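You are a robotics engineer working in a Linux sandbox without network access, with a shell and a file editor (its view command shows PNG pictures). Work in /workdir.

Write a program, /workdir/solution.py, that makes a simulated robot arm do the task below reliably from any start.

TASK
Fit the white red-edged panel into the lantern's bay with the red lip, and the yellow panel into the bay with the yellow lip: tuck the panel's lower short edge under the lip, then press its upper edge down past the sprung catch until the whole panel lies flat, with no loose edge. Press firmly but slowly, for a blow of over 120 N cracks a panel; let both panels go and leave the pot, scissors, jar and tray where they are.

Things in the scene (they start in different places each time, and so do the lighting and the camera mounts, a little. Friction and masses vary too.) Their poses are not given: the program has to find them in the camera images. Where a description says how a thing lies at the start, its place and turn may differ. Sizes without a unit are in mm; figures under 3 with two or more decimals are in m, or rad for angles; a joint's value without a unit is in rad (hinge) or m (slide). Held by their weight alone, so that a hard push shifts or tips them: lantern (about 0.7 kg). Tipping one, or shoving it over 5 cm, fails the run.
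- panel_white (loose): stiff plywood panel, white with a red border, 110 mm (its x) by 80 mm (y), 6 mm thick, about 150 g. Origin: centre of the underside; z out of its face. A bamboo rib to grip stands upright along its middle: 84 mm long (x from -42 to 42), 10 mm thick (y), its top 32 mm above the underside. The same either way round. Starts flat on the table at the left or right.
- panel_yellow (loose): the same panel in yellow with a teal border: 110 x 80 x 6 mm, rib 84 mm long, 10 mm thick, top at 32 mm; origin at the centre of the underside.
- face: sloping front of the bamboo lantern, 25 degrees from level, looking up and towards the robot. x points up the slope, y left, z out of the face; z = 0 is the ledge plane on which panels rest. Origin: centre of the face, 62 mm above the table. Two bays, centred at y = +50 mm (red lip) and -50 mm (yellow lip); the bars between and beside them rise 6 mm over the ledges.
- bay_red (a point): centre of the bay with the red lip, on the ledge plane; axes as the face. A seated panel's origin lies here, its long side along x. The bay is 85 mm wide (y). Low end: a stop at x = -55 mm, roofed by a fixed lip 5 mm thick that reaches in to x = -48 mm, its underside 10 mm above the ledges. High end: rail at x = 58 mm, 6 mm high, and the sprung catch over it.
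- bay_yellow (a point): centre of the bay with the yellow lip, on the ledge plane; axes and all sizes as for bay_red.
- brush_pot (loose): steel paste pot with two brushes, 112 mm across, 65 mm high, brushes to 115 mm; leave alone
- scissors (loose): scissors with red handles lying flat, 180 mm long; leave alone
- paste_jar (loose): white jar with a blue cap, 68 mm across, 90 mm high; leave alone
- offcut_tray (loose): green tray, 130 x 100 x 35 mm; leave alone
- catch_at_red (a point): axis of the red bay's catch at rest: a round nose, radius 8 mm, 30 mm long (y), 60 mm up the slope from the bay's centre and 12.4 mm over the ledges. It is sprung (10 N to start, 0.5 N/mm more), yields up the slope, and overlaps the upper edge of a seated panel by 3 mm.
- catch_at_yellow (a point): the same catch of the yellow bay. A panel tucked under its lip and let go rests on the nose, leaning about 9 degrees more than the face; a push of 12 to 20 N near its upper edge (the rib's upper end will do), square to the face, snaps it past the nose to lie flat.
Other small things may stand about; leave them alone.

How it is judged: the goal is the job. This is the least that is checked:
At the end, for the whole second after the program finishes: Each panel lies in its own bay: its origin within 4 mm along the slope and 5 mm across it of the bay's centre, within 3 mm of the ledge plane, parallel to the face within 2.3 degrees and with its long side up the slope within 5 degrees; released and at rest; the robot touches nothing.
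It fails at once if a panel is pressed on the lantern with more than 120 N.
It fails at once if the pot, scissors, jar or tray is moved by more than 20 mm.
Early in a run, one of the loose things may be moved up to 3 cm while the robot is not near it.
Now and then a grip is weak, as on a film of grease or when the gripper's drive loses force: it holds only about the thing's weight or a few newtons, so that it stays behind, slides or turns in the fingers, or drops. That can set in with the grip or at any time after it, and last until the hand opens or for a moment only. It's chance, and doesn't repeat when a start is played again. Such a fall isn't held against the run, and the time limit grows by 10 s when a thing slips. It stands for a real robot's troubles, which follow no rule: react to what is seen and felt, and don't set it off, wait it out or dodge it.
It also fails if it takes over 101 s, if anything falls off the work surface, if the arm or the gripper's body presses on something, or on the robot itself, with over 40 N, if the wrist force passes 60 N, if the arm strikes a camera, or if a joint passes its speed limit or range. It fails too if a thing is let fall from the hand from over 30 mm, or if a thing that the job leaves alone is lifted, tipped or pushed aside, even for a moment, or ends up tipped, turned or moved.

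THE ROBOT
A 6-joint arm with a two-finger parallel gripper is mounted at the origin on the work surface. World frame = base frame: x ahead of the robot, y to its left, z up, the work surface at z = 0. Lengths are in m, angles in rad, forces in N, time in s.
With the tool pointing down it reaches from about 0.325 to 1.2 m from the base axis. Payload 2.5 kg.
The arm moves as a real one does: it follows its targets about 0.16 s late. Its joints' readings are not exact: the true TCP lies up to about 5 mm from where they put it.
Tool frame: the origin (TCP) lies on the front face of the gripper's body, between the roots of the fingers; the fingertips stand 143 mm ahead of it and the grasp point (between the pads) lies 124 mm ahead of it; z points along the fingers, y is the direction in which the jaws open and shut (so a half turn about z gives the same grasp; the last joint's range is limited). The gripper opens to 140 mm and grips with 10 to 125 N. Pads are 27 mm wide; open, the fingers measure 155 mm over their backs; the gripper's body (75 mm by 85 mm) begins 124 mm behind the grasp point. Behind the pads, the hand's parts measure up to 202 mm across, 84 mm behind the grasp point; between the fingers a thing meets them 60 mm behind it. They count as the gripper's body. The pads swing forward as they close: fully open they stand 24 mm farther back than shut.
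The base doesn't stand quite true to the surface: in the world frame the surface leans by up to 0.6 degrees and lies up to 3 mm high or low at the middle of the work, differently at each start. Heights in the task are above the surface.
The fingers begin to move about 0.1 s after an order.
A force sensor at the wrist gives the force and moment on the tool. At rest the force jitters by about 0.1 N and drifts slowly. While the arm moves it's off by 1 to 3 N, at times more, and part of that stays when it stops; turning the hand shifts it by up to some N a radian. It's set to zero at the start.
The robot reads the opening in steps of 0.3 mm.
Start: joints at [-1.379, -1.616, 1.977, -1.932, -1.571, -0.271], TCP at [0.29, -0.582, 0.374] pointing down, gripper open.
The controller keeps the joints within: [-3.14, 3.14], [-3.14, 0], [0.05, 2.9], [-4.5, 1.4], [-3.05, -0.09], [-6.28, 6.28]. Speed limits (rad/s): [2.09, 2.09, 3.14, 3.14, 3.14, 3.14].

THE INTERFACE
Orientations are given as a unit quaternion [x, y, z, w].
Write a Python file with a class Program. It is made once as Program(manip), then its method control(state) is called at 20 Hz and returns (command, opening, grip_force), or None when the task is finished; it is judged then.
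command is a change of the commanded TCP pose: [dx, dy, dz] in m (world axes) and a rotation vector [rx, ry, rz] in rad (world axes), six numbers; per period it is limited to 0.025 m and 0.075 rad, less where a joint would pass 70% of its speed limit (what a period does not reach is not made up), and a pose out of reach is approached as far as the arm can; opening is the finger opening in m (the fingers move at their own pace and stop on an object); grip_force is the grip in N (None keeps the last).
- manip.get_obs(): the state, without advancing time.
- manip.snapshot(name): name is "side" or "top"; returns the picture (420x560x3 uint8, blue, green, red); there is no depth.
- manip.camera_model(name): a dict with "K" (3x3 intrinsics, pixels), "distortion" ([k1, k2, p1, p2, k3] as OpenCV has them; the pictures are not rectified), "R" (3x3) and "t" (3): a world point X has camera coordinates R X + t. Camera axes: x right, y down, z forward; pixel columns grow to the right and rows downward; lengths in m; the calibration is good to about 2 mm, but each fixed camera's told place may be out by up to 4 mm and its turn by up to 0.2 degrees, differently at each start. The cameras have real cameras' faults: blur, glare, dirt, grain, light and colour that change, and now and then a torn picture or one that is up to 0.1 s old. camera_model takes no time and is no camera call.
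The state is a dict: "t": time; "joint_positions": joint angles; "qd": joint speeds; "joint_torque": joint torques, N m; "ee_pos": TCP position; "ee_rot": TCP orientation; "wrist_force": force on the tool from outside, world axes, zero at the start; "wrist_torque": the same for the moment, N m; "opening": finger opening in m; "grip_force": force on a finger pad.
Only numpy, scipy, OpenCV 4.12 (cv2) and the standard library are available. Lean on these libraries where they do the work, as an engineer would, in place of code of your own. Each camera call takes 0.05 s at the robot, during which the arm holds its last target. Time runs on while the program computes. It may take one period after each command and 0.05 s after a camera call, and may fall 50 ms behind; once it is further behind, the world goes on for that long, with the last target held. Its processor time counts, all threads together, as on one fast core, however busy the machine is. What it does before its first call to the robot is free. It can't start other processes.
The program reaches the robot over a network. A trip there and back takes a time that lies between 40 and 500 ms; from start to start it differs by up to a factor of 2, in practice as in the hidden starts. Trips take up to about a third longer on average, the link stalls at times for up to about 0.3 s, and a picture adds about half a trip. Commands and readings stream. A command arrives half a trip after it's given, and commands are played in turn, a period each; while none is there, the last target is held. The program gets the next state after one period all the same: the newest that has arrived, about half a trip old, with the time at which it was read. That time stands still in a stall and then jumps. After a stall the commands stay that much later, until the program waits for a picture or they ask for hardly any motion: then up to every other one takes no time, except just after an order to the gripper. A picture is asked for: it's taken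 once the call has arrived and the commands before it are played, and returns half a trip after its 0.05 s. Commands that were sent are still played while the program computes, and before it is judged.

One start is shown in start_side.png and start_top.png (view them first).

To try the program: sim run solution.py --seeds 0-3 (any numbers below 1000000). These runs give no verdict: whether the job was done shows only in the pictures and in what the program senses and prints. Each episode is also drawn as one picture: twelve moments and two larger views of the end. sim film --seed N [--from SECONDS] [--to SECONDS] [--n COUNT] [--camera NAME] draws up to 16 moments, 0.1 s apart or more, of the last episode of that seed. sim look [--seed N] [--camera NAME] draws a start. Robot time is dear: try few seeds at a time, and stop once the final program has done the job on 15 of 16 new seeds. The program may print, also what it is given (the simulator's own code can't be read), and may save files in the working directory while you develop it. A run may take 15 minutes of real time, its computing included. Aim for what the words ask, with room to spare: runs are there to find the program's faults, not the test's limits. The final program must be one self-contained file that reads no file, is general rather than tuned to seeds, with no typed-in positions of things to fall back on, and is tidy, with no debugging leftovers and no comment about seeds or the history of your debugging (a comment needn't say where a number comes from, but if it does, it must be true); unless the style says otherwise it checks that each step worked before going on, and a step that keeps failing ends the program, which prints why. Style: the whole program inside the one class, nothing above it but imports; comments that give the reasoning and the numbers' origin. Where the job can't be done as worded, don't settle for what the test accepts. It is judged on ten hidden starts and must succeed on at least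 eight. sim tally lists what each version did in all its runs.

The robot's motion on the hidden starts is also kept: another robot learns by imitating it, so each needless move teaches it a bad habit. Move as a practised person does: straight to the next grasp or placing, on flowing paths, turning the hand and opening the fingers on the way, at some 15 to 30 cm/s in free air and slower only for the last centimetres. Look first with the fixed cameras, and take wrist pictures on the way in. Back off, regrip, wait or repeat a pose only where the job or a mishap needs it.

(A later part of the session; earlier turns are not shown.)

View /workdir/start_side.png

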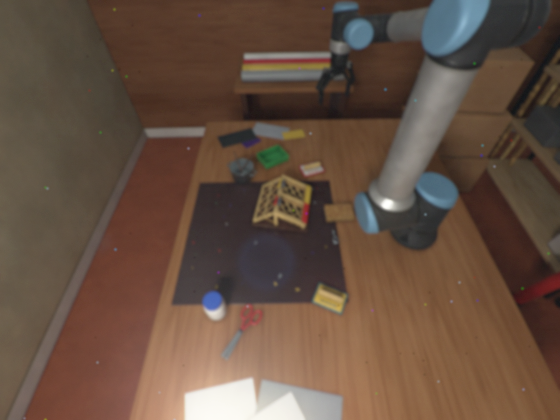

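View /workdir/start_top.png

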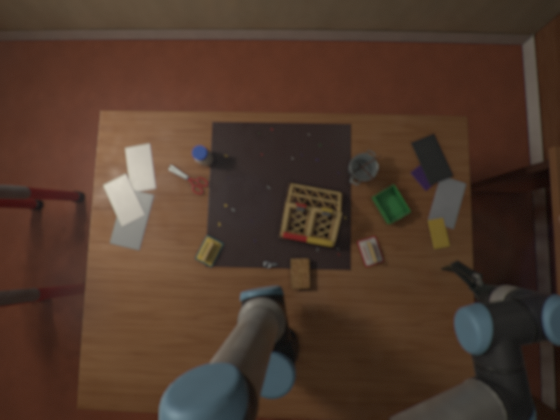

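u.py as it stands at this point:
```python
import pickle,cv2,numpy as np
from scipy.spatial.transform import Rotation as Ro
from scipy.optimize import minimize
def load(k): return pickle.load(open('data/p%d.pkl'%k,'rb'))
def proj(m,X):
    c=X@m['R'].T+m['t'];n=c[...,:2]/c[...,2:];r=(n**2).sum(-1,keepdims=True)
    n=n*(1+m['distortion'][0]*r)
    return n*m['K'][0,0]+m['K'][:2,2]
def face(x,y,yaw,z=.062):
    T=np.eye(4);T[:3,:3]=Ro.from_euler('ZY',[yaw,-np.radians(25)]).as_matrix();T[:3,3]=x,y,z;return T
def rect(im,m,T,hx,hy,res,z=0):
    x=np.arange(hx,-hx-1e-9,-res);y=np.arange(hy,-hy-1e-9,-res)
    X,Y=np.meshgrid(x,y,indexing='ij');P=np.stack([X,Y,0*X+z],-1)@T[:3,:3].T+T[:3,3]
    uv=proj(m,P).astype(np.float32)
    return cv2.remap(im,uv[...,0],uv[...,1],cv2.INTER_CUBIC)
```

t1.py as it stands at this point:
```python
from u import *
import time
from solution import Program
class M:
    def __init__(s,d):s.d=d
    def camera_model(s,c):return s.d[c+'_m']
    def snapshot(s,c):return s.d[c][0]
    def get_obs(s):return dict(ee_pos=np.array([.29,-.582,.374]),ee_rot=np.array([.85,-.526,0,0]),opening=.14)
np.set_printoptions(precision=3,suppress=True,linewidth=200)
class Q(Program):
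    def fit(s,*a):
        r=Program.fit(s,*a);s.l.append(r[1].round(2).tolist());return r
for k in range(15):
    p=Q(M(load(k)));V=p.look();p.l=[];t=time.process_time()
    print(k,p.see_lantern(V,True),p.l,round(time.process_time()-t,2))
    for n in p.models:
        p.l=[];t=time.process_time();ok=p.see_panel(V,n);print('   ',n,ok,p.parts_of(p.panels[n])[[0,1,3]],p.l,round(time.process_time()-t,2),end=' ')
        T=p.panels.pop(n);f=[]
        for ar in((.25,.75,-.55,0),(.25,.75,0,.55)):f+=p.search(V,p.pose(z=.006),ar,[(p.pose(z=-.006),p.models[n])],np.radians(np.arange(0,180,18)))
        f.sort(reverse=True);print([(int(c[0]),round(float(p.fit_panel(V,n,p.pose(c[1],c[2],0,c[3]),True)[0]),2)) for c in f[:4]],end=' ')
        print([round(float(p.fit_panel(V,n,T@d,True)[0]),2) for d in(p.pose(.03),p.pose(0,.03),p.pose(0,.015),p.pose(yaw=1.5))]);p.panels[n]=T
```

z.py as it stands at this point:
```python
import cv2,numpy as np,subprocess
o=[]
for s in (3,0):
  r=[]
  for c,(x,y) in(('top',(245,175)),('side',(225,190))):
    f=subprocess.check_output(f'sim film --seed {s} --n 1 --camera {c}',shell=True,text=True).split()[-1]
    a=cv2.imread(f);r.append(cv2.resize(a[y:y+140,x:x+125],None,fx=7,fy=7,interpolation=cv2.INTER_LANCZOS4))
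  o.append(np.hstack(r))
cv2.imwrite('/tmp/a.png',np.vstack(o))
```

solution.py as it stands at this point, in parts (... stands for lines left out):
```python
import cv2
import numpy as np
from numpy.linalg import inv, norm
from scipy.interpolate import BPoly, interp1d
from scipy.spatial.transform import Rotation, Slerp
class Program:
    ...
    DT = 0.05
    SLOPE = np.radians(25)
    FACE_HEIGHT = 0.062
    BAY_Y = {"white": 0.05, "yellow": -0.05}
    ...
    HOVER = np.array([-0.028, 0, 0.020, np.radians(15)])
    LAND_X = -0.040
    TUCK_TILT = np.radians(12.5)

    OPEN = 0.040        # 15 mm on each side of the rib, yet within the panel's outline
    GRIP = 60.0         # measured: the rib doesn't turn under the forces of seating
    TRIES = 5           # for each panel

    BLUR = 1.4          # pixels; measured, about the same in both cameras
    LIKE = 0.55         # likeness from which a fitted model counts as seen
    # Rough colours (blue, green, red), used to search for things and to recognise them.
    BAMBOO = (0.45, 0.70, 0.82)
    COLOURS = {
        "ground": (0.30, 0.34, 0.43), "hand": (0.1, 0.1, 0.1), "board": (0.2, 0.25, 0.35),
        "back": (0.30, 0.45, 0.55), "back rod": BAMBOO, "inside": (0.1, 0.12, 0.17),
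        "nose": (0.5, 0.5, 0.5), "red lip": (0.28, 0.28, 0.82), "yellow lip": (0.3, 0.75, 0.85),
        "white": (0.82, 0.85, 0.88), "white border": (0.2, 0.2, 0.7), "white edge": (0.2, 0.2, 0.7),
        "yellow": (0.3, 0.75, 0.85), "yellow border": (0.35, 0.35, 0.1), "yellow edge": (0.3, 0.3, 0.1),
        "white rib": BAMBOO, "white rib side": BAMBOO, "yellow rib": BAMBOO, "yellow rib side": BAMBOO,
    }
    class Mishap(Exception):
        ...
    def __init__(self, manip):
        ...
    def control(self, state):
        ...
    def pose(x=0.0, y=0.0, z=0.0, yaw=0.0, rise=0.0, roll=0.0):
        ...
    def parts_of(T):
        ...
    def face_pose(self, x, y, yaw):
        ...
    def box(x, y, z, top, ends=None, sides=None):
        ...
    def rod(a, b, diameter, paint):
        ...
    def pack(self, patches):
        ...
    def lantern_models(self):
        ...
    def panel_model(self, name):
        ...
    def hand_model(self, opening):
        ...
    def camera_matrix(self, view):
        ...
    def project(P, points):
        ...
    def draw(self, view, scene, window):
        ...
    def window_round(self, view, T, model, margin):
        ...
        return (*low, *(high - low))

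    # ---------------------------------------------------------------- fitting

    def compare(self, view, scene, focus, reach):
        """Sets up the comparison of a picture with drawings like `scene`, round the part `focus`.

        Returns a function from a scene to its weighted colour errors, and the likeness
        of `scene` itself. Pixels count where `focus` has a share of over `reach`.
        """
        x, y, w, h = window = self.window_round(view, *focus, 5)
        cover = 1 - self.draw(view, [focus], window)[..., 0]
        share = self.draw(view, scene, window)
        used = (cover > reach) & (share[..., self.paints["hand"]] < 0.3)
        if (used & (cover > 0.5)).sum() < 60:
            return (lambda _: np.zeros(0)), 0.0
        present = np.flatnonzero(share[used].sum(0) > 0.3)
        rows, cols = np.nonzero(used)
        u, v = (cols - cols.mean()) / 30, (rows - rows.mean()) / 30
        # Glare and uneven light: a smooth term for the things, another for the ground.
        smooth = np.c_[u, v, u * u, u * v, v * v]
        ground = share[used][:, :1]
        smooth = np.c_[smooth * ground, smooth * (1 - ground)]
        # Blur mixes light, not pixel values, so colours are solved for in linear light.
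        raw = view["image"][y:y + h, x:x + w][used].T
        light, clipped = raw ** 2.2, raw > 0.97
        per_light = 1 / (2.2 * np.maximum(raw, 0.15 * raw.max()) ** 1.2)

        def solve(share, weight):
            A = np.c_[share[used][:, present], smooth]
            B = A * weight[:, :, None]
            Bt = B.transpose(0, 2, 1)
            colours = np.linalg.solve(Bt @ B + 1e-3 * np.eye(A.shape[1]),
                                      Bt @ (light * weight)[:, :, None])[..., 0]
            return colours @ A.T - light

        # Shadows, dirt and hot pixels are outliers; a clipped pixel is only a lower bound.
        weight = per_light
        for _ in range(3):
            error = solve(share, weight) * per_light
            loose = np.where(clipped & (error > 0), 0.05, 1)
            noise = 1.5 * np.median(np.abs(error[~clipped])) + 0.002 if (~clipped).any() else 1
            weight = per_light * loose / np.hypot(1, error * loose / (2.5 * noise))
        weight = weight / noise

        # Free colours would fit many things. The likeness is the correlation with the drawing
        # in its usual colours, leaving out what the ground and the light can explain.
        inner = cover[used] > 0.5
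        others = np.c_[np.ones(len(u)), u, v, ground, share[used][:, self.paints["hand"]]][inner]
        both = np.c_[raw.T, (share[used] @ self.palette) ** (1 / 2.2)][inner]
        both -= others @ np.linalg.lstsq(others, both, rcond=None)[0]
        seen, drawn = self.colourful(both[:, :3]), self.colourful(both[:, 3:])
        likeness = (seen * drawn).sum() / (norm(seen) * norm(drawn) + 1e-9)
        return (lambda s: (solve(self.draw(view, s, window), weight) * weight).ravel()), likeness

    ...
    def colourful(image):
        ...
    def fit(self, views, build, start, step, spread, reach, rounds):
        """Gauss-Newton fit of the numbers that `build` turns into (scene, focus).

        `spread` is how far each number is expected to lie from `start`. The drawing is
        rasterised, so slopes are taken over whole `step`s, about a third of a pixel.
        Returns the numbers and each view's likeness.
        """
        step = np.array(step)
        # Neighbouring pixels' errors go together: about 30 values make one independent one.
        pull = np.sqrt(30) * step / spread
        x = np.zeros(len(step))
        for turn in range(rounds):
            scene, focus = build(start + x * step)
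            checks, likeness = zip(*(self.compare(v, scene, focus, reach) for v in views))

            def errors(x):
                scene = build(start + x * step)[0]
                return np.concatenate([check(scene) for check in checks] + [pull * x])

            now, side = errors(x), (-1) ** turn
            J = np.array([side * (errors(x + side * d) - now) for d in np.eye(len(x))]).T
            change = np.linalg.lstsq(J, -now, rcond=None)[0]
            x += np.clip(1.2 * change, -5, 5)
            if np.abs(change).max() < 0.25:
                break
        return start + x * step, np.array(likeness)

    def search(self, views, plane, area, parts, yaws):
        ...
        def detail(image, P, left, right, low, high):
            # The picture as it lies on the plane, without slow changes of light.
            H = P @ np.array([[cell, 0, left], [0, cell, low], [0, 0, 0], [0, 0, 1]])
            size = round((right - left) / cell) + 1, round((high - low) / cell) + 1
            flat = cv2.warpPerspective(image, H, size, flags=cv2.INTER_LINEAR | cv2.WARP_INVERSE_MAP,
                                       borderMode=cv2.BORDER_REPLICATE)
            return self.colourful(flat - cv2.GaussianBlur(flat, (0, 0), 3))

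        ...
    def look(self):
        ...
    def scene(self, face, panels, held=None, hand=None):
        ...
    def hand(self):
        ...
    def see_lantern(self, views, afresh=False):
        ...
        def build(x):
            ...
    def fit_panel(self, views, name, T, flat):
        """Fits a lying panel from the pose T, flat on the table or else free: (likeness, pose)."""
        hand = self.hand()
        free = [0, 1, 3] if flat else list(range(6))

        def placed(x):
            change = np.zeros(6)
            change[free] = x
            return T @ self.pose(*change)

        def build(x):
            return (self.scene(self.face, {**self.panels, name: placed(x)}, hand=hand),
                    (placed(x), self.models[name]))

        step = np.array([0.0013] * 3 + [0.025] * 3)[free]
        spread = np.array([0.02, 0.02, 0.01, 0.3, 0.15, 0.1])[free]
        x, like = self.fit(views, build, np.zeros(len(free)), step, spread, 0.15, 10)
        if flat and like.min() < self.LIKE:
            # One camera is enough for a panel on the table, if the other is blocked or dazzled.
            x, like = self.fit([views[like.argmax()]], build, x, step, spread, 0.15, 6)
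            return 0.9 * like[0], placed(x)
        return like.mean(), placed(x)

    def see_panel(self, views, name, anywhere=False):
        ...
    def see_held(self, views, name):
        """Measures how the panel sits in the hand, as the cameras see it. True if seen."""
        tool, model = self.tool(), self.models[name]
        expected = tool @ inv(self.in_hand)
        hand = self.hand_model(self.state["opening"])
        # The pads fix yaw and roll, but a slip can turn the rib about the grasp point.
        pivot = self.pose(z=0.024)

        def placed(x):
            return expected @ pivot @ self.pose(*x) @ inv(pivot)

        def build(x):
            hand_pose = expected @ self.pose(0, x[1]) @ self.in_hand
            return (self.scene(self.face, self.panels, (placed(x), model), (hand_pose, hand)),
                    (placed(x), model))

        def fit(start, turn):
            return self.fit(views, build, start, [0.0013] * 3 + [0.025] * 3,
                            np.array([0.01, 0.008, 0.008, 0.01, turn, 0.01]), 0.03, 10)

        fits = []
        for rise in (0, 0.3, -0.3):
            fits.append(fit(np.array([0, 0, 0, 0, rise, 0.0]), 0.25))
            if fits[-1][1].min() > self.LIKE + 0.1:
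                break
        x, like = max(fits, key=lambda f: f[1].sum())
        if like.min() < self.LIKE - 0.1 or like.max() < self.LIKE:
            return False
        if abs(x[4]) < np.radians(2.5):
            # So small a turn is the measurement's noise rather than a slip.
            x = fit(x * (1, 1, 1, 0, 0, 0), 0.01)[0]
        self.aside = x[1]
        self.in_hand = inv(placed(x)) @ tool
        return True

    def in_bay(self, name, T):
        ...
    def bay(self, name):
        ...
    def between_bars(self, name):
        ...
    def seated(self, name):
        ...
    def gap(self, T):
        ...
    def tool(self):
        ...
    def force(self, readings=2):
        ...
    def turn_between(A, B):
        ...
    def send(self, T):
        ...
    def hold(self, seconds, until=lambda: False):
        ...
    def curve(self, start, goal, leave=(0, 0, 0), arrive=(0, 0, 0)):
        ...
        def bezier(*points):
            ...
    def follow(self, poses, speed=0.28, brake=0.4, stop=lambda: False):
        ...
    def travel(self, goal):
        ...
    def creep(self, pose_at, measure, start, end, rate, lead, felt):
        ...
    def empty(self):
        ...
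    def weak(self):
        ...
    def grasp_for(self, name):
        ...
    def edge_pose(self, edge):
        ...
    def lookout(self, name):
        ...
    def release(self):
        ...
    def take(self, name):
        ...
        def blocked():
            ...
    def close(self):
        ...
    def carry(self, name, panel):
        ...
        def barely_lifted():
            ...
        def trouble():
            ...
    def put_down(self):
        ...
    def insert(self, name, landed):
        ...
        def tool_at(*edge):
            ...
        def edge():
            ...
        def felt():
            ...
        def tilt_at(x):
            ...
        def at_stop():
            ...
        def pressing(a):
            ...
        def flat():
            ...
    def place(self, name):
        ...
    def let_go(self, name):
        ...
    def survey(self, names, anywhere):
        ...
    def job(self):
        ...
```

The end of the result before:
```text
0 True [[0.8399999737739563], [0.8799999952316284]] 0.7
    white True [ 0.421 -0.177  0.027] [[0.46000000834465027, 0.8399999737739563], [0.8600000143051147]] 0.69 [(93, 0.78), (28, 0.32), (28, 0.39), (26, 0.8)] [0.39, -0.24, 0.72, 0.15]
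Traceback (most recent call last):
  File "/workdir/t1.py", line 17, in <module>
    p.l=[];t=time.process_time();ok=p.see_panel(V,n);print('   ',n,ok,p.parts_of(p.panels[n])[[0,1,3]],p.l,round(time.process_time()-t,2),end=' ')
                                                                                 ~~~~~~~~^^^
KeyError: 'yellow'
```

```bash
cd /workdir; sed -i 's/r\[1\].round(2).tolist()/r[1].astype(float).round(2).tolist()/; s/p.parts_of(p.panels\[n\])\[\[0,1,3\]\]/ok and p.parts_of(p.panels[n])[[0,1,3]]/; s/T=p.panels.pop(n)/T=p.panels.pop(n,np.eye(4))/' t1.py; export OMP_NUM_THREADS=1 OPENBLAS_NUM_THREADS=1; python3 t1.py
```

```text
0 True [[0.84], [0.88]] 0.71
    white True [ 0.421 -0.177  0.027] [[0.46, 0.84], [0.86]] 0.83 [(93, 0.78), (28, 0.32), (28, 0.39), (26, 0.8)] [0.39, -0.24, 0.72, 0.15]
    yellow False False [[0.41, 0.55], [0.56]] 0.84 [(82, 0.5), (38, 0.14), (36, 0.08), (34, 0.89)] [0.08, -0.02, 0.06, -0.05]
1 True [[0.86], [0.78]] 0.55
    white True [ 0.451 -0.224  0.33 ] [[0.8, 0.66]] 0.74 [(101, 0.73), (29, 0.06), (27, 0.33), (27, 0.22)] [0.52, -0.35, 0.03, 0.14]
    yellow False False [[0.49, 0.37], [0.48]] 0.73 [(74, 0.43), (47, 0.14), (36, 0.3), (35, 0.38)] [0.07, -0.11, 0.03, -0.02]
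2 True [[0.92], [0.94]] 0.54
    white True [ 0.448 -0.303  2.714] [[0.49, 0.88], [0.86]] 0.83 [(74, 0.77), (31, 0.08), (30, 0.45), (26, 0.44)] [0.8, 0.4, 0.77, 0.04]
    yellow True [0.455 0.402 2.423] [[0.27, 0.61], [0.61]] 0.79 [(67, 0.55), (50, 0.32), (39, 0.5), (38, 0.91)] [0.18, -0.05, -0.01, 0.08]
3 True [[0.92], [0.93]] 0.5
    white True [ 0.47  -0.371  1.083] [[0.78, 0.85]] 0.7 [(83, 0.82), (36, 0.07), (26, 0.29), (25, 0.31)] [0.76, -0.41, -0.27, 0.12]
    yellow True [0.442 0.229 1.915] [[0.32, 0.68], [0.68]] 0.71 [(94, 0.61), (54, 0.39), (37, 0.27), (36, 0.85)] [0.21, 0.09, 0.24, 0.17]
4 True [[0.93], [0.94]] 0.42
    white True [ 0.552 -0.297  0.848] [[0.64, 0.79]] 0.63 [(65, 0.72), (29, 0.05), (27, 0.22), (25, 0.23)] [0.44, -0.14, -0.08, 0.14]
    yellow True [0.423 0.225 1.074] [[0.39, 0.64], [0.64]] 0.63 [(86, 0.57), (49, 0.04), (37, 0.92), (36, 0.15)] [0.24, -0.02, 0.12, 0.21]
5 True [[0.89], [0.57]] 0.51
    white True [0.373 0.366 1.053] [[0.71, 0.19], [0.71]] 0.65 [(61, 0.64), (34, 0.03), (29, 0.43), (28, 0.45)] [0.63, -0.31, 0.12, 0.12]
    yellow False False [[0.38, 0.63], [0.6]] 0.61 [(67, 0.54), (48, -0.14), (33, 0.17), (32, 0.8)] [0.15, -0.14, 0.03, 0.13]
6 True [[0.88], [0.89]] 0.44
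    white False False [[0.55, 0.5], [0.5]] 0.69 [(68, 0.45), (32, 0.17), (31, 0.42), (26, 0.88)] [0.01, 0.1, 0.09, 0.06]
    yellow True [ 0.547 -0.408  2.008] [[0.65, 0.75]] 0.69 [(74, 0.7), (42, 0.04), (37, 0.09), (36, 0.91)] [0.07, 0.35, 0.03, 0.26]
7 True [[0.89], [0.6]] 0.44
    white True [ 0.373 -0.329  0.268] [[0.45, 0.87], [0.85]] 0.51 [(80, 0.77), (40, 0.09), (30, 0.15), (27, 0.73)] [0.36, -0.17, 0.77, 0.04]
    yellow False False [[0.28, 0.52], [0.55]] 0.75 [(82, 0.49), (51, 0.17), (40, 0.39), (38, 0.17)] [0.12, 0.05, 0.03, -0.03]
8 True [[0.92], [0.82]] 0.53
    white False False [[0.51, 0.6], [0.61]] 0.7 [(77, 0.55), (36, 0.05), (32, 0.22), (30, 0.24)] [0.14, 0.04, 0.03, 0.06]
    yellow True [ 0.377 -0.358  2.427] [[0.34, 0.83], [0.83]] 0.69 [(78, 0.75), (56, 0.31), (38, 0.32), (34, 0.05)] [0.65, 0.13, 0.75, 0.14]
9 True [[0.78], [0.85]] 0.55
    white True [0.37  0.224 1.199] [[0.27, 0.64], [0.63]] 0.68 [(83, 0.57), (34, 0.06), (32, 0.15), (27, -0.08)] [0.58, -0.17, 0.58, 0.1]
    yellow True [ 0.499 -0.385  0.914] [[0.56, 0.7]] 0.65 [(76, 0.63), (43, 0.17), (35, 0.4), (33, 0.18)] [0.17, -0.21, -0.04, 0.24]
10 True [[0.9], [0.95]] 0.42
    white True [ 0.33  -0.357  1.716] [[0.8, 0.79]] 0.7 [(77, 0.8), (34, 0.05), (32, 0.28), (26, 0.06)] [0.74, -0.1, 0.06, 0.09]
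    yellow True [0.394 0.315 2.019] [[0.49, 0.71], [0.71]] 0.78 [(75, 0.64), (50, 0.32), (46, 0.19), (38, 0.2)] [0.29, 0.12, 0.13, 0.09]
11 False [[0.52], [0.89]] 0.71
Traceback (most recent call last):
  File "/workdir/t1.py", line 17, in <module>
    p.l=[];t=time.process_time();ok=p.see_panel(V,n);print('   ',n,ok,ok and p.parts_of(p.panels[n])[[0,1,3]],p.l,round(time.process_time()-t,2),end=' ')
                                    ~~~~~~~~~~~^^^^^
  File "/workdir/solution.py", line 440, in see_panel
    fits.append(self.fit_panel(views, name, T, T[2, 3] == 0))
                ~~~~~~~~~~~~~~^^^^^^^^^^^^^^^^^^^^^^^^^^^^^^
  File "/workdir/solution.py", line 409, in fit_panel
    x, like = self.fit(views, build, np.zeros(len(free)), step, spread, 0.15, 10)
              ~~~~~~~~^^^^^^^^^^^^^^^^^^^^^^^^^^^^^^^^^^^^^^^^^^^^^^^^^^^^^^^^^^^
  File "/workdir/t1.py", line 12, in fit
    r=Program.fit(s,*a);s.l.append(r[1].astype(float).round(2).tolist());return r
  File "/workdir/solution.py", line 292, in fit
    checks, likeness = zip(*(self.compare(v, scene, focus, reach) for v in views))
                       ~~~^^^^^^^^^^^^^^^^^^^^^^^^^^^^^^^^^^^^^^^^^^^^^^^^^^^^^^^^
  File "/workdir/solution.py", line 292, in <genexpr>
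    checks, likeness = zip(*(self.compare(v, scene, focus, reach) for v in views))
                             ~~~~~~~~~~~~^^^^^^^^^^^^^^^^^^^^^^^^
  File "/workdir/solution.py", line 231, in compare
    share = self.draw(view, scene, window)
  File "/workdir/solution.py", line 200, in draw
    uv, depth = self.project(P @ T, corners)
                             ~~^~~
ValueError: matmul: Input operand 1 does not have enough dimensions (has 0, gufunc core with signature (n?,k),(k,m?)->(n?,m?) requires 1)
```

```bash
cd /workdir; cat > t2.py <<'E'
exec(open('t1.py').read().split('class Q')[0])
class Q(Program): LIKE=-1
S=[];cols={}
for k in range(15):
    p=Q(M(load(k)));V=p.look();p.see_lantern(V,True)
    for n in p.models:
        f=[]
        for ar in((.25,.75,-.55,0),(.25,.75,0,.55)):f+=p.search(V,p.pose(z=.006),ar,[(p.pose(z=-.006),p.models[n])],np.radians(np.arange(0,180,18)))
        f.sort(reverse=True);Ts=[p.fit_panel(V,n,p.pose(c[1],c[2],0,c[3]),True)[1] for c in f[:4]];T=Ts[0]
        Ts+=[p.fit_panel(V,n,T@d,True)[1] for d in(p.pose(.03),p.pose(0,.03),p.pose(0,.015),p.pose(yaw=1.5))]
        for j,U in enumerate(Ts):
            dist=np.linalg.norm(U[:3,3]-T[:3,3])+.04*abs(U[:3,0]@T[:3,1])
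            if j and dist<.005:continue
            for v in V:
                fo=(U,p.models[n]);x,y,w,h=W=p.window_round(v,*fo,5)
                S.append((k,n,j,v['camera'],U[:2,3],v['image'][y:y+h,x:x+w],p.draw(v,p.scene(p.face,{n:U}),W),1-p.draw(v,[fo],W)[...,0]))
pickle.dump((S,p.paints),open('/tmp/S.pkl','wb'))
ims=[]
for s in S:
    if s[2]==0 and s[0]<8:ims.append(cv2.resize(np.vstack([s[5],(s[6]@p.palette)**(1/2.2)]),(200,400),interpolation=cv2.INTER_CUBIC))
cv2.imwrite('/tmp/a.png',(np.clip(np.vstack([np.hstack(ims[i:i+8]) for i in range(0,32,8)]),0,1)*255).astype(np.uint8))
E
export OMP_NUM_THREADS=1 OPENBLAS_NUM_THREADS=1; python3 t2.py
```

View /tmp/a.png

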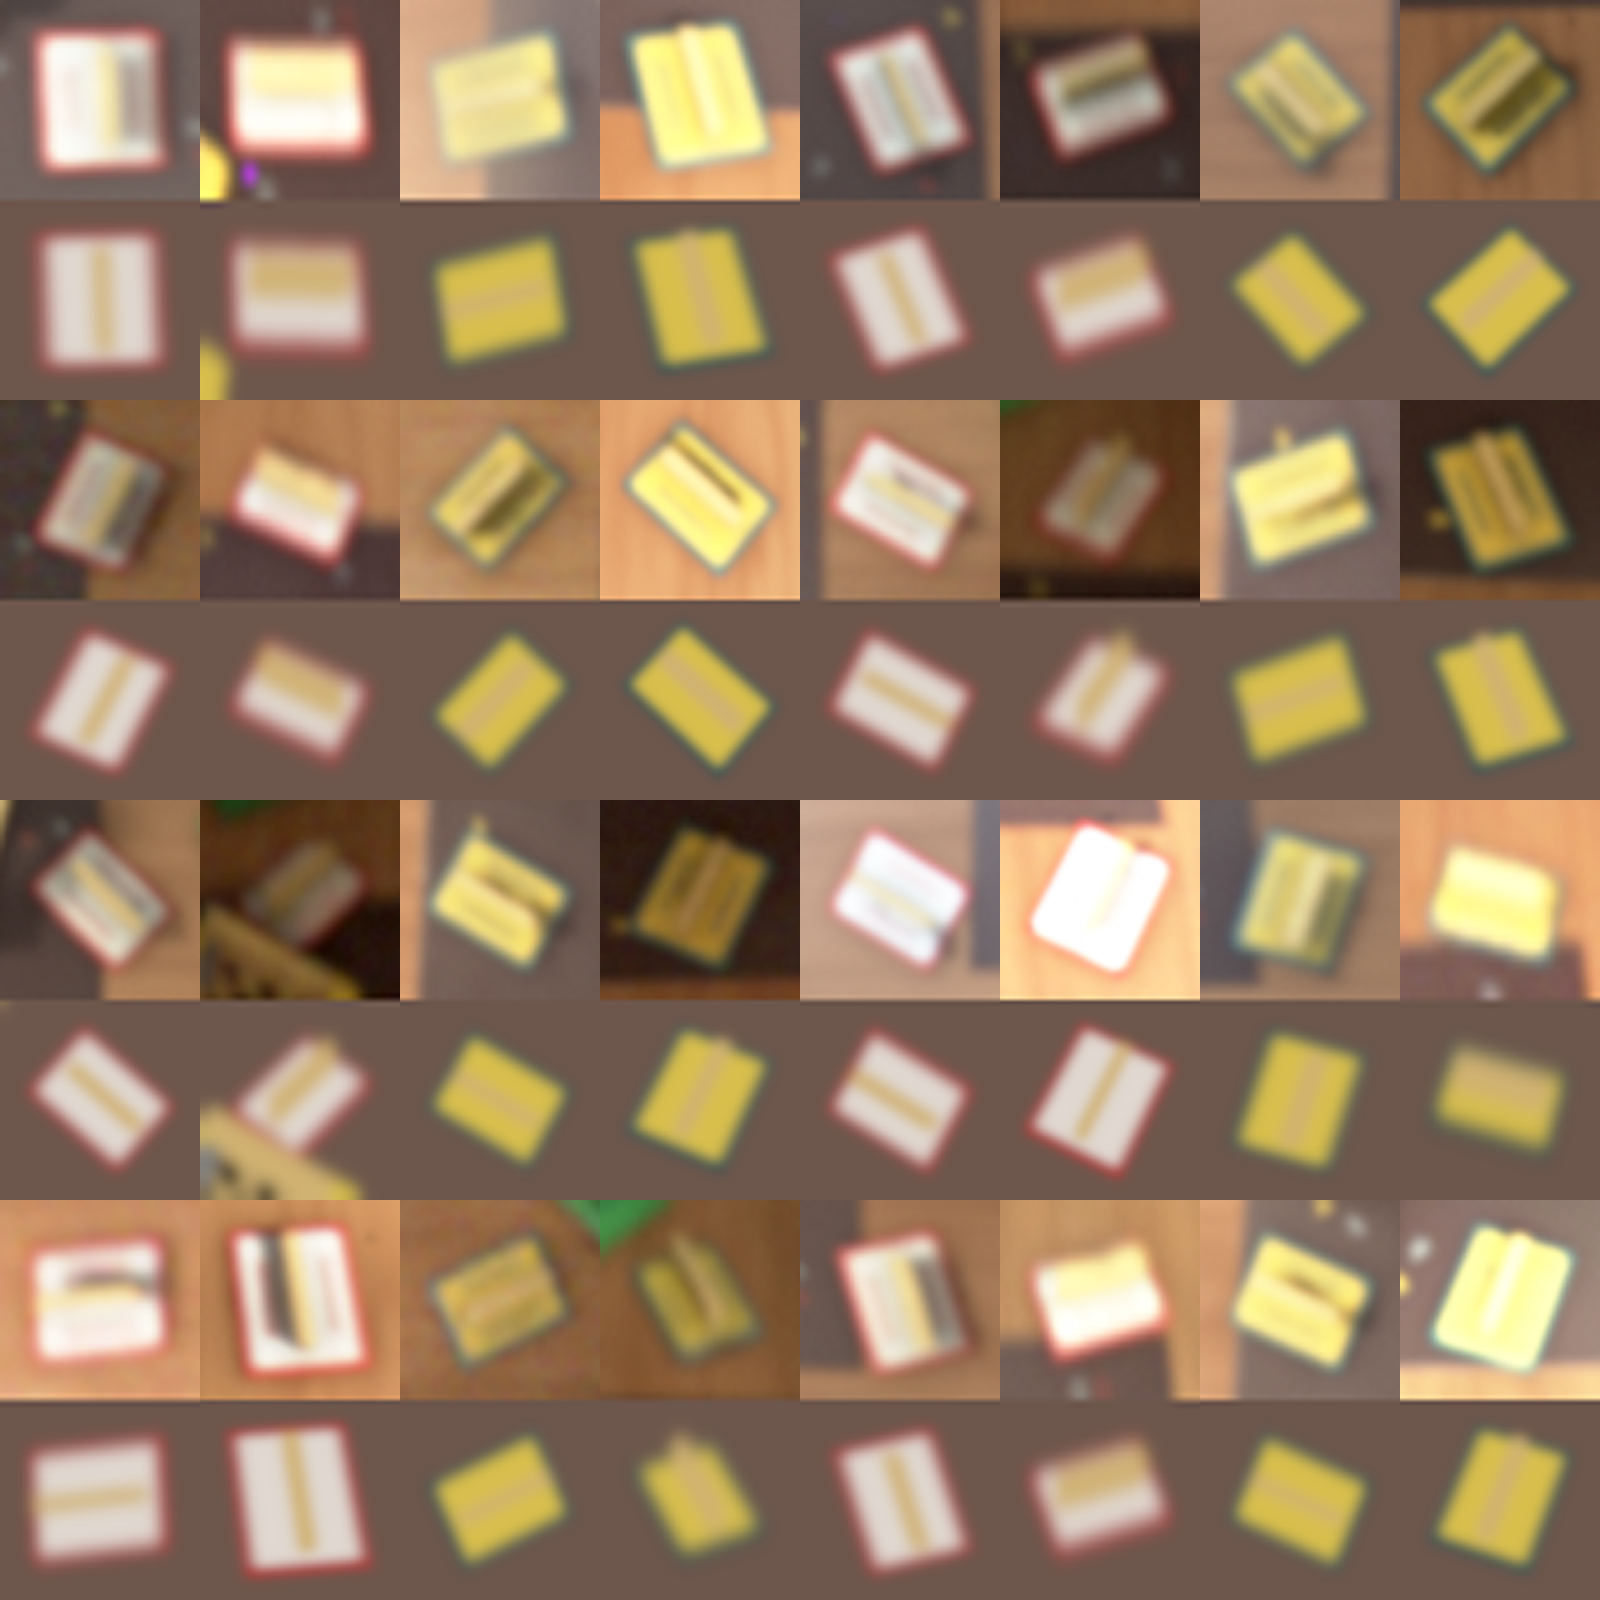

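```bash
cd /workdir; cat > t3.py <<'E'
from u import *
from solution import Program
class M:
    def camera_model(s,c):return 0
p=Program(M());S,paints=pickle.load(open('/tmp/S.pkl','rb'))
def L(s,sig,k,lim,log,pre):
    im,sh,cov=s[5:];dr=(sh@p.palette)**(1/2.2)
    def det(a):
        if log:a=np.log(a+log*a.mean())
        if pre:a=cv2.GaussianBlur(a,(0,0),pre)
        a=a-cv2.GaussianBlur(a,(0,0),sig);return (a-k*a.mean(2,keepdims=True))[cov>lim]
    a,b=det(im),det(dr);return (a*b).sum()/np.sqrt((a*a).sum()*(b*b).sum())
R=[]
for sig in(1.5,2.5,4):
  for k in(.7,.85,1):
    for lim in(.03,.15):
      for log in(0,.2):
        l=np.array([L(s,sig,k,lim,log,.7) for s in S]).reshape(-1,2);t=np.array([s[2]==0 for s in S[::2]]);m=l.mean(1)
        R.append((np.sort(m[t])[1]-np.sort(m[~t])[-3],sig,k,lim,log,np.sort(m[t])[:3].round(2),np.sort(m[~t])[-5:].round(2),np.sort(l[t].ravel())[:3].round(2),np.sort(l[~t].ravel())[-3:].round(2)))
R.sort(key=lambda r:-r[0])
for r in R[:8]:print(*r)
_,sig,k,lim,log=R[0][:5];l=np.array([L(s,sig,k,lim,log,.7) for s in S]).reshape(-1,2)
for i in np.argsort(-l.mean(1)):
    if not t[i] and l[i].mean()>.5:print(S[2*i][:3],S[2*i][4].round(2),l[i].round(2))
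E
python3 t3.py
```

```text
-0.065695524 1.5 1 0.15 0.2 [0.64 0.69 0.73] [0.7  0.71 0.75 0.76 0.79] [0.4  0.53 0.61] [0.79 0.82 0.85]
-0.07992029 2.5 1 0.15 0.2 [0.66 0.71 0.72] [0.76 0.79 0.79 0.81 0.84] [0.45 0.58 0.67] [0.84 0.86 0.89]
-0.08628404 1.5 0.85 0.15 0.2 [0.64 0.67 0.72] [0.72 0.73 0.76 0.79 0.79] [0.41 0.52 0.6 ] [0.81 0.81 0.85]
-0.091261506 1.5 1 0.03 0.2 [0.61 0.66 0.68] [0.71 0.71 0.75 0.77 0.78] [0.37 0.5  0.61] [0.83 0.83 0.84]
-0.099571764 2.5 0.85 0.15 0.2 [0.67 0.7  0.72] [0.77 0.78 0.8  0.82 0.83] [0.46 0.57 0.65] [0.83 0.85 0.88]
-0.12454343 1.5 0.85 0.03 0.2 [0.63 0.65 0.69] [0.73 0.75 0.77 0.78 0.79] [0.39 0.49 0.6 ] [0.82 0.83 0.84]
-0.12538427 2.5 0.7 0.15 0.2 [0.67 0.69 0.7 ] [0.79 0.8  0.82 0.83 0.84] [0.5  0.54 0.61] [0.84 0.86 0.87]
-0.13400716 2.5 1 0.03 0.2 [0.65 0.67 0.69] [0.77 0.79 0.8  0.81 0.83] [0.43 0.55 0.63] [0.87 0.87 0.88]
(3, 'yellow', 3) [ 0.72 -0.06] [0.76 0.82]
(6, 'white', 3) [ 0.56 -0.03] [0.74 0.78]
(13, 'yellow', 2) [ 0.67 -0.04] [0.72 0.79]
(6, 'yellow', 3) [ 0.5  -0.02] [0.64 0.78]
(12, 'yellow', 2) [ 0.59 -0.01] [0.62 0.78]
(0, 'yellow', 3) [ 0.53 -0.06] [0.77 0.61]
(2, 'yellow', 3) [ 0.54 -0.04] [0.56 0.79]
(0, 'white', 3) [ 0.59 -0.09] [0.76 0.56]
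(11, 'yellow', 2) [ 0.66 -0.  ] [0.52 0.79]
(4, 'yellow', 2) [ 0.55 -0.13] [0.77 0.52]
(7, 'white', 3) [0.68 0.08] [0.76 0.43]
(10, 'white', 4) [ 0.33 -0.35] [0.42 0.7 ]
(5, 'yellow', 3) [0.56 0.08] [0.85 0.22]
```

```bash
cd /workdir; cat > ed.py <<'E'
def edit(*pairs,f='solution.py'):
    s=open(f).read()
    for p in pairs:
        if len(p)==2:
            assert s.count(p[0])==1,(s.count(p[0]),p[0]);s=s.replace(*p)
        else:
            a=s.index(p[0]);b=s.index(p[1],a);s=s[:a]+p[2]+s[b:]
    open(f,'w').write(s)
E
cat > e1.py <<'E'
from ed import edit
edit(('''        Returns a function from a scene to its weighted colour errors, and the likeness
        of `scene` itself. Pixels count where `focus` has a share of over `reach`.
''','''        Returns a function from a scene to its weighted colour errors.
        Pixels count where `focus` has a share of over `reach`.
'''),
('''        if (used & (cover > 0.5)).sum() < 60:
            return (lambda _: np.zeros(0)), 0.0
''','''        if (used & (cover > 0.5)).sum() < 60:
            return lambda _: np.zeros(0)
'''),
('''
        # Free colours would fit many''','''    def fit(''','''        return lambda s: (solve(self.draw(view, s, window), weight) * weight).ravel()

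    def likeness(self, view, scene, focus):
        """How well the visible part of `focus`, drawn in its usual colours, matches a picture.

        Free colours would fit many things, so this is what tells a right fit from a wrong one.
        """
        x, y, w, h = window = self.window_round(view, *focus, 5)
        share = self.draw(view, scene, window)
        visible = share[..., np.unique(focus[1][1])].sum(2)
        used = (visible > 0.15) & (share[..., self.paints["hand"]] < 0.2)
        if (used & (visible > 0.5)).sum() < 60:
            return 0.0

        def detail(image):
            # Local changes of hue, which shadows and exposure mostly leave alone.
            image = cv2.GaussianBlur(np.log(image + 0.2 * image.mean() + 1e-3), (0, 0), 0.7)
            image -= cv2.GaussianBlur(image, (0, 0), 2)
            return (image - 0.9 * image.mean(2, keepdims=True))[used]

        seen = detail(view["image"][y:y + h, x:x + w])
        drawn = detail((share @ self.palette) ** (1 / 2.2))
        return float((seen * drawn).sum() / (norm(seen) * norm(drawn) + 1e-9))

'''),
("checks, likeness = zip(*(self.compare(v, scene, focus, reach) for v in views))","checks = [self.compare(view, scene, focus, reach) for view in views]"),
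("        return start + x * step, np.array(likeness)\n","        x = start + x * step\n        return x, np.array([self.likeness(view, *build(x)) for view in views])\n"),
('''            return self.colourful(flat - cv2.GaussianBlur(flat, (0, 0), 3))
''','''            flat -= cv2.GaussianBlur(flat, (0, 0), 3)
            return flat - 0.7 * flat.mean(2, keepdims=True)
'''),
("LIKE = 0.55 ","LIKE = 0.5  "),
("like.min() < self.LIKE:\n            # One","like.min() < self.LIKE - 0.1:\n            # One"),
('''        fits = []
        for rise in (0, 0.3''','''        x, like = max(fits''','''        # The fit reaches about 6 mm, so it starts from the best of a grid: first one
        # for a sound grip, then if need be one for a panel that has slid or turned.
        fits = []
        for grid in (np.mgrid[0:1, -0.006:0.006:3j, -0.006:0.006:3j, 0:1, 0:1, 0:1],
                     np.mgrid[-0.015:0.015:3j, -0.004:0.004:2j, -0.01:0:2j, 0:1, -0.45:0.45:7j, 0:1]):
            fits.append(fit(max(grid.reshape(6, -1).T,
                                key=lambda x: sum(self.likeness(view, *build(x)) for view in views)), 0.25))
            if fits[-1][1].min() > self.LIKE + 0.1:
                break
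'''))
E
python3 e1.py; export OMP_NUM_THREADS=1 OPENBLAS_NUM_THREADS=1; python3 t1.py
```

```text
0 True [[0.81], [0.68]] 0.56
    white True [ 0.421 -0.178  0.018] [[0.88, 0.84]] 0.62 [(93, 0.86), (28, 0.19), (28, 0.43), (26, 0.0)] [0.34, 0.13, 0.66, 0.04]
    yellow True [0.469 0.288 1.783] [[0.83, 0.67]] 0.65 [(82, 0.75), (38, 0.35), (36, 0.01), (34, 0.0)] [0.31, 0.01, 0.05, -0.16]
1 True [[0.82], [0.75]] 0.37
    white True [ 0.451 -0.224  0.33 ] [[0.95, 0.89]] 0.49 [(101, 0.92), (29, 0.18), (27, 0.41), (27, 0.41)] [0.78, -0.05, 0.08, -0.0]
    yellow True [0.438 0.384 0.708] [[0.83, 0.85]] 0.75 [(74, 0.84), (47, 0.26), (36, 0.38), (35, 0.44)] [0.14, 0.05, 0.06, -0.08]
2 True [[0.81], [0.81]] 0.45
    white True [ 0.443 -0.307  2.687] [[0.78, 0.86]] 0.75 [(74, 0.82), (31, 0.12), (30, 0.46), (26, 0.46)] [0.78, -0.1, 0.83, 0.34]
    yellow True [0.455 0.403 2.423] [[0.65, 0.82]] 0.64 [(67, 0.74), (50, 0.13), (39, 0.52), (38, 0.1)] [0.41, 0.39, -0.03, -0.17]
3 True [[0.82], [0.76]] 0.52
    white True [ 0.47  -0.371  1.083] [[0.93, 0.86]] 0.63 [(83, 0.89), (36, 0.13), (26, 0.31), (25, 0.28)] [0.78, -0.07, 0.01, -0.15]
    yellow True [0.441 0.229 1.913] [[0.85, 0.9]] 0.61 [(94, 0.88), (54, 0.14), (37, 0.14), (36, 0.0)] [0.33, -0.14, 0.49, -0.1]
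4 True [[0.89], [0.53]] 0.42
    white True [ 0.552 -0.297  0.848] [[0.88, 0.77]] 0.67 [(65, 0.82), (29, 0.17), (27, 0.41), (25, 0.3)] [0.48, -0.17, -0.18, 0.25]
    yellow True [0.423 0.225 1.078] [[0.92, 0.88]] 0.52 [(86, 0.9), (49, 0.15), (37, 0.0), (36, 0.4)] [0.81, -0.09, 0.07, -0.15]
5 False [[0.82], [0.27]] 0.46
Traceback (most recent call last):
  File "/workdir/t1.py", line 17, in <module>
    p.l=[];t=time.process_time();ok=p.see_panel(V,n);print('   ',n,ok,ok and p.parts_of(p.panels[n])[[0,1,3]],p.l,round(time.process_time()-t,2),end=' ')
                                    ~~~~~~~~~~~^^^^^
  File "/workdir/solution.py", line 450, in see_panel
    fits.append(self.fit_panel(views, name, T, T[2, 3] == 0))
                ~~~~~~~~~~~~~~^^^^^^^^^^^^^^^^^^^^^^^^^^^^^^
  File "/workdir/solution.py", line 419, in fit_panel
    x, like = self.fit(views, build, np.zeros(len(free)), step, spread, 0.15, 10)
              ~~~~~~~~^^^^^^^^^^^^^^^^^^^^^^^^^^^^^^^^^^^^^^^^^^^^^^^^^^^^^^^^^^^
  File "/workdir/t1.py", line 12, in fit
    r=Program.fit(s,*a);s.l.append(r[1].astype(float).round(2).tolist());return r
  File "/workdir/solution.py", line 300, in fit
    checks = [self.compare(view, scene, focus, reach) for view in views]
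              ~~~~~~~~~~~~^^^^^^^^^^^^^^^^^^^^^^^^^^^
  File "/workdir/solution.py", line 231, in compare
    share = self.draw(view, scene, window)
  File "/workdir/solution.py", line 200, in draw
    uv, depth = self.project(P @ T, corners)
                             ~~^~~
ValueError: matmul: Input operand 1 does not have enough dimensions (has 0, gufunc core with signature (n?,k),(k,m?)->(n?,m?) requires 1)
```

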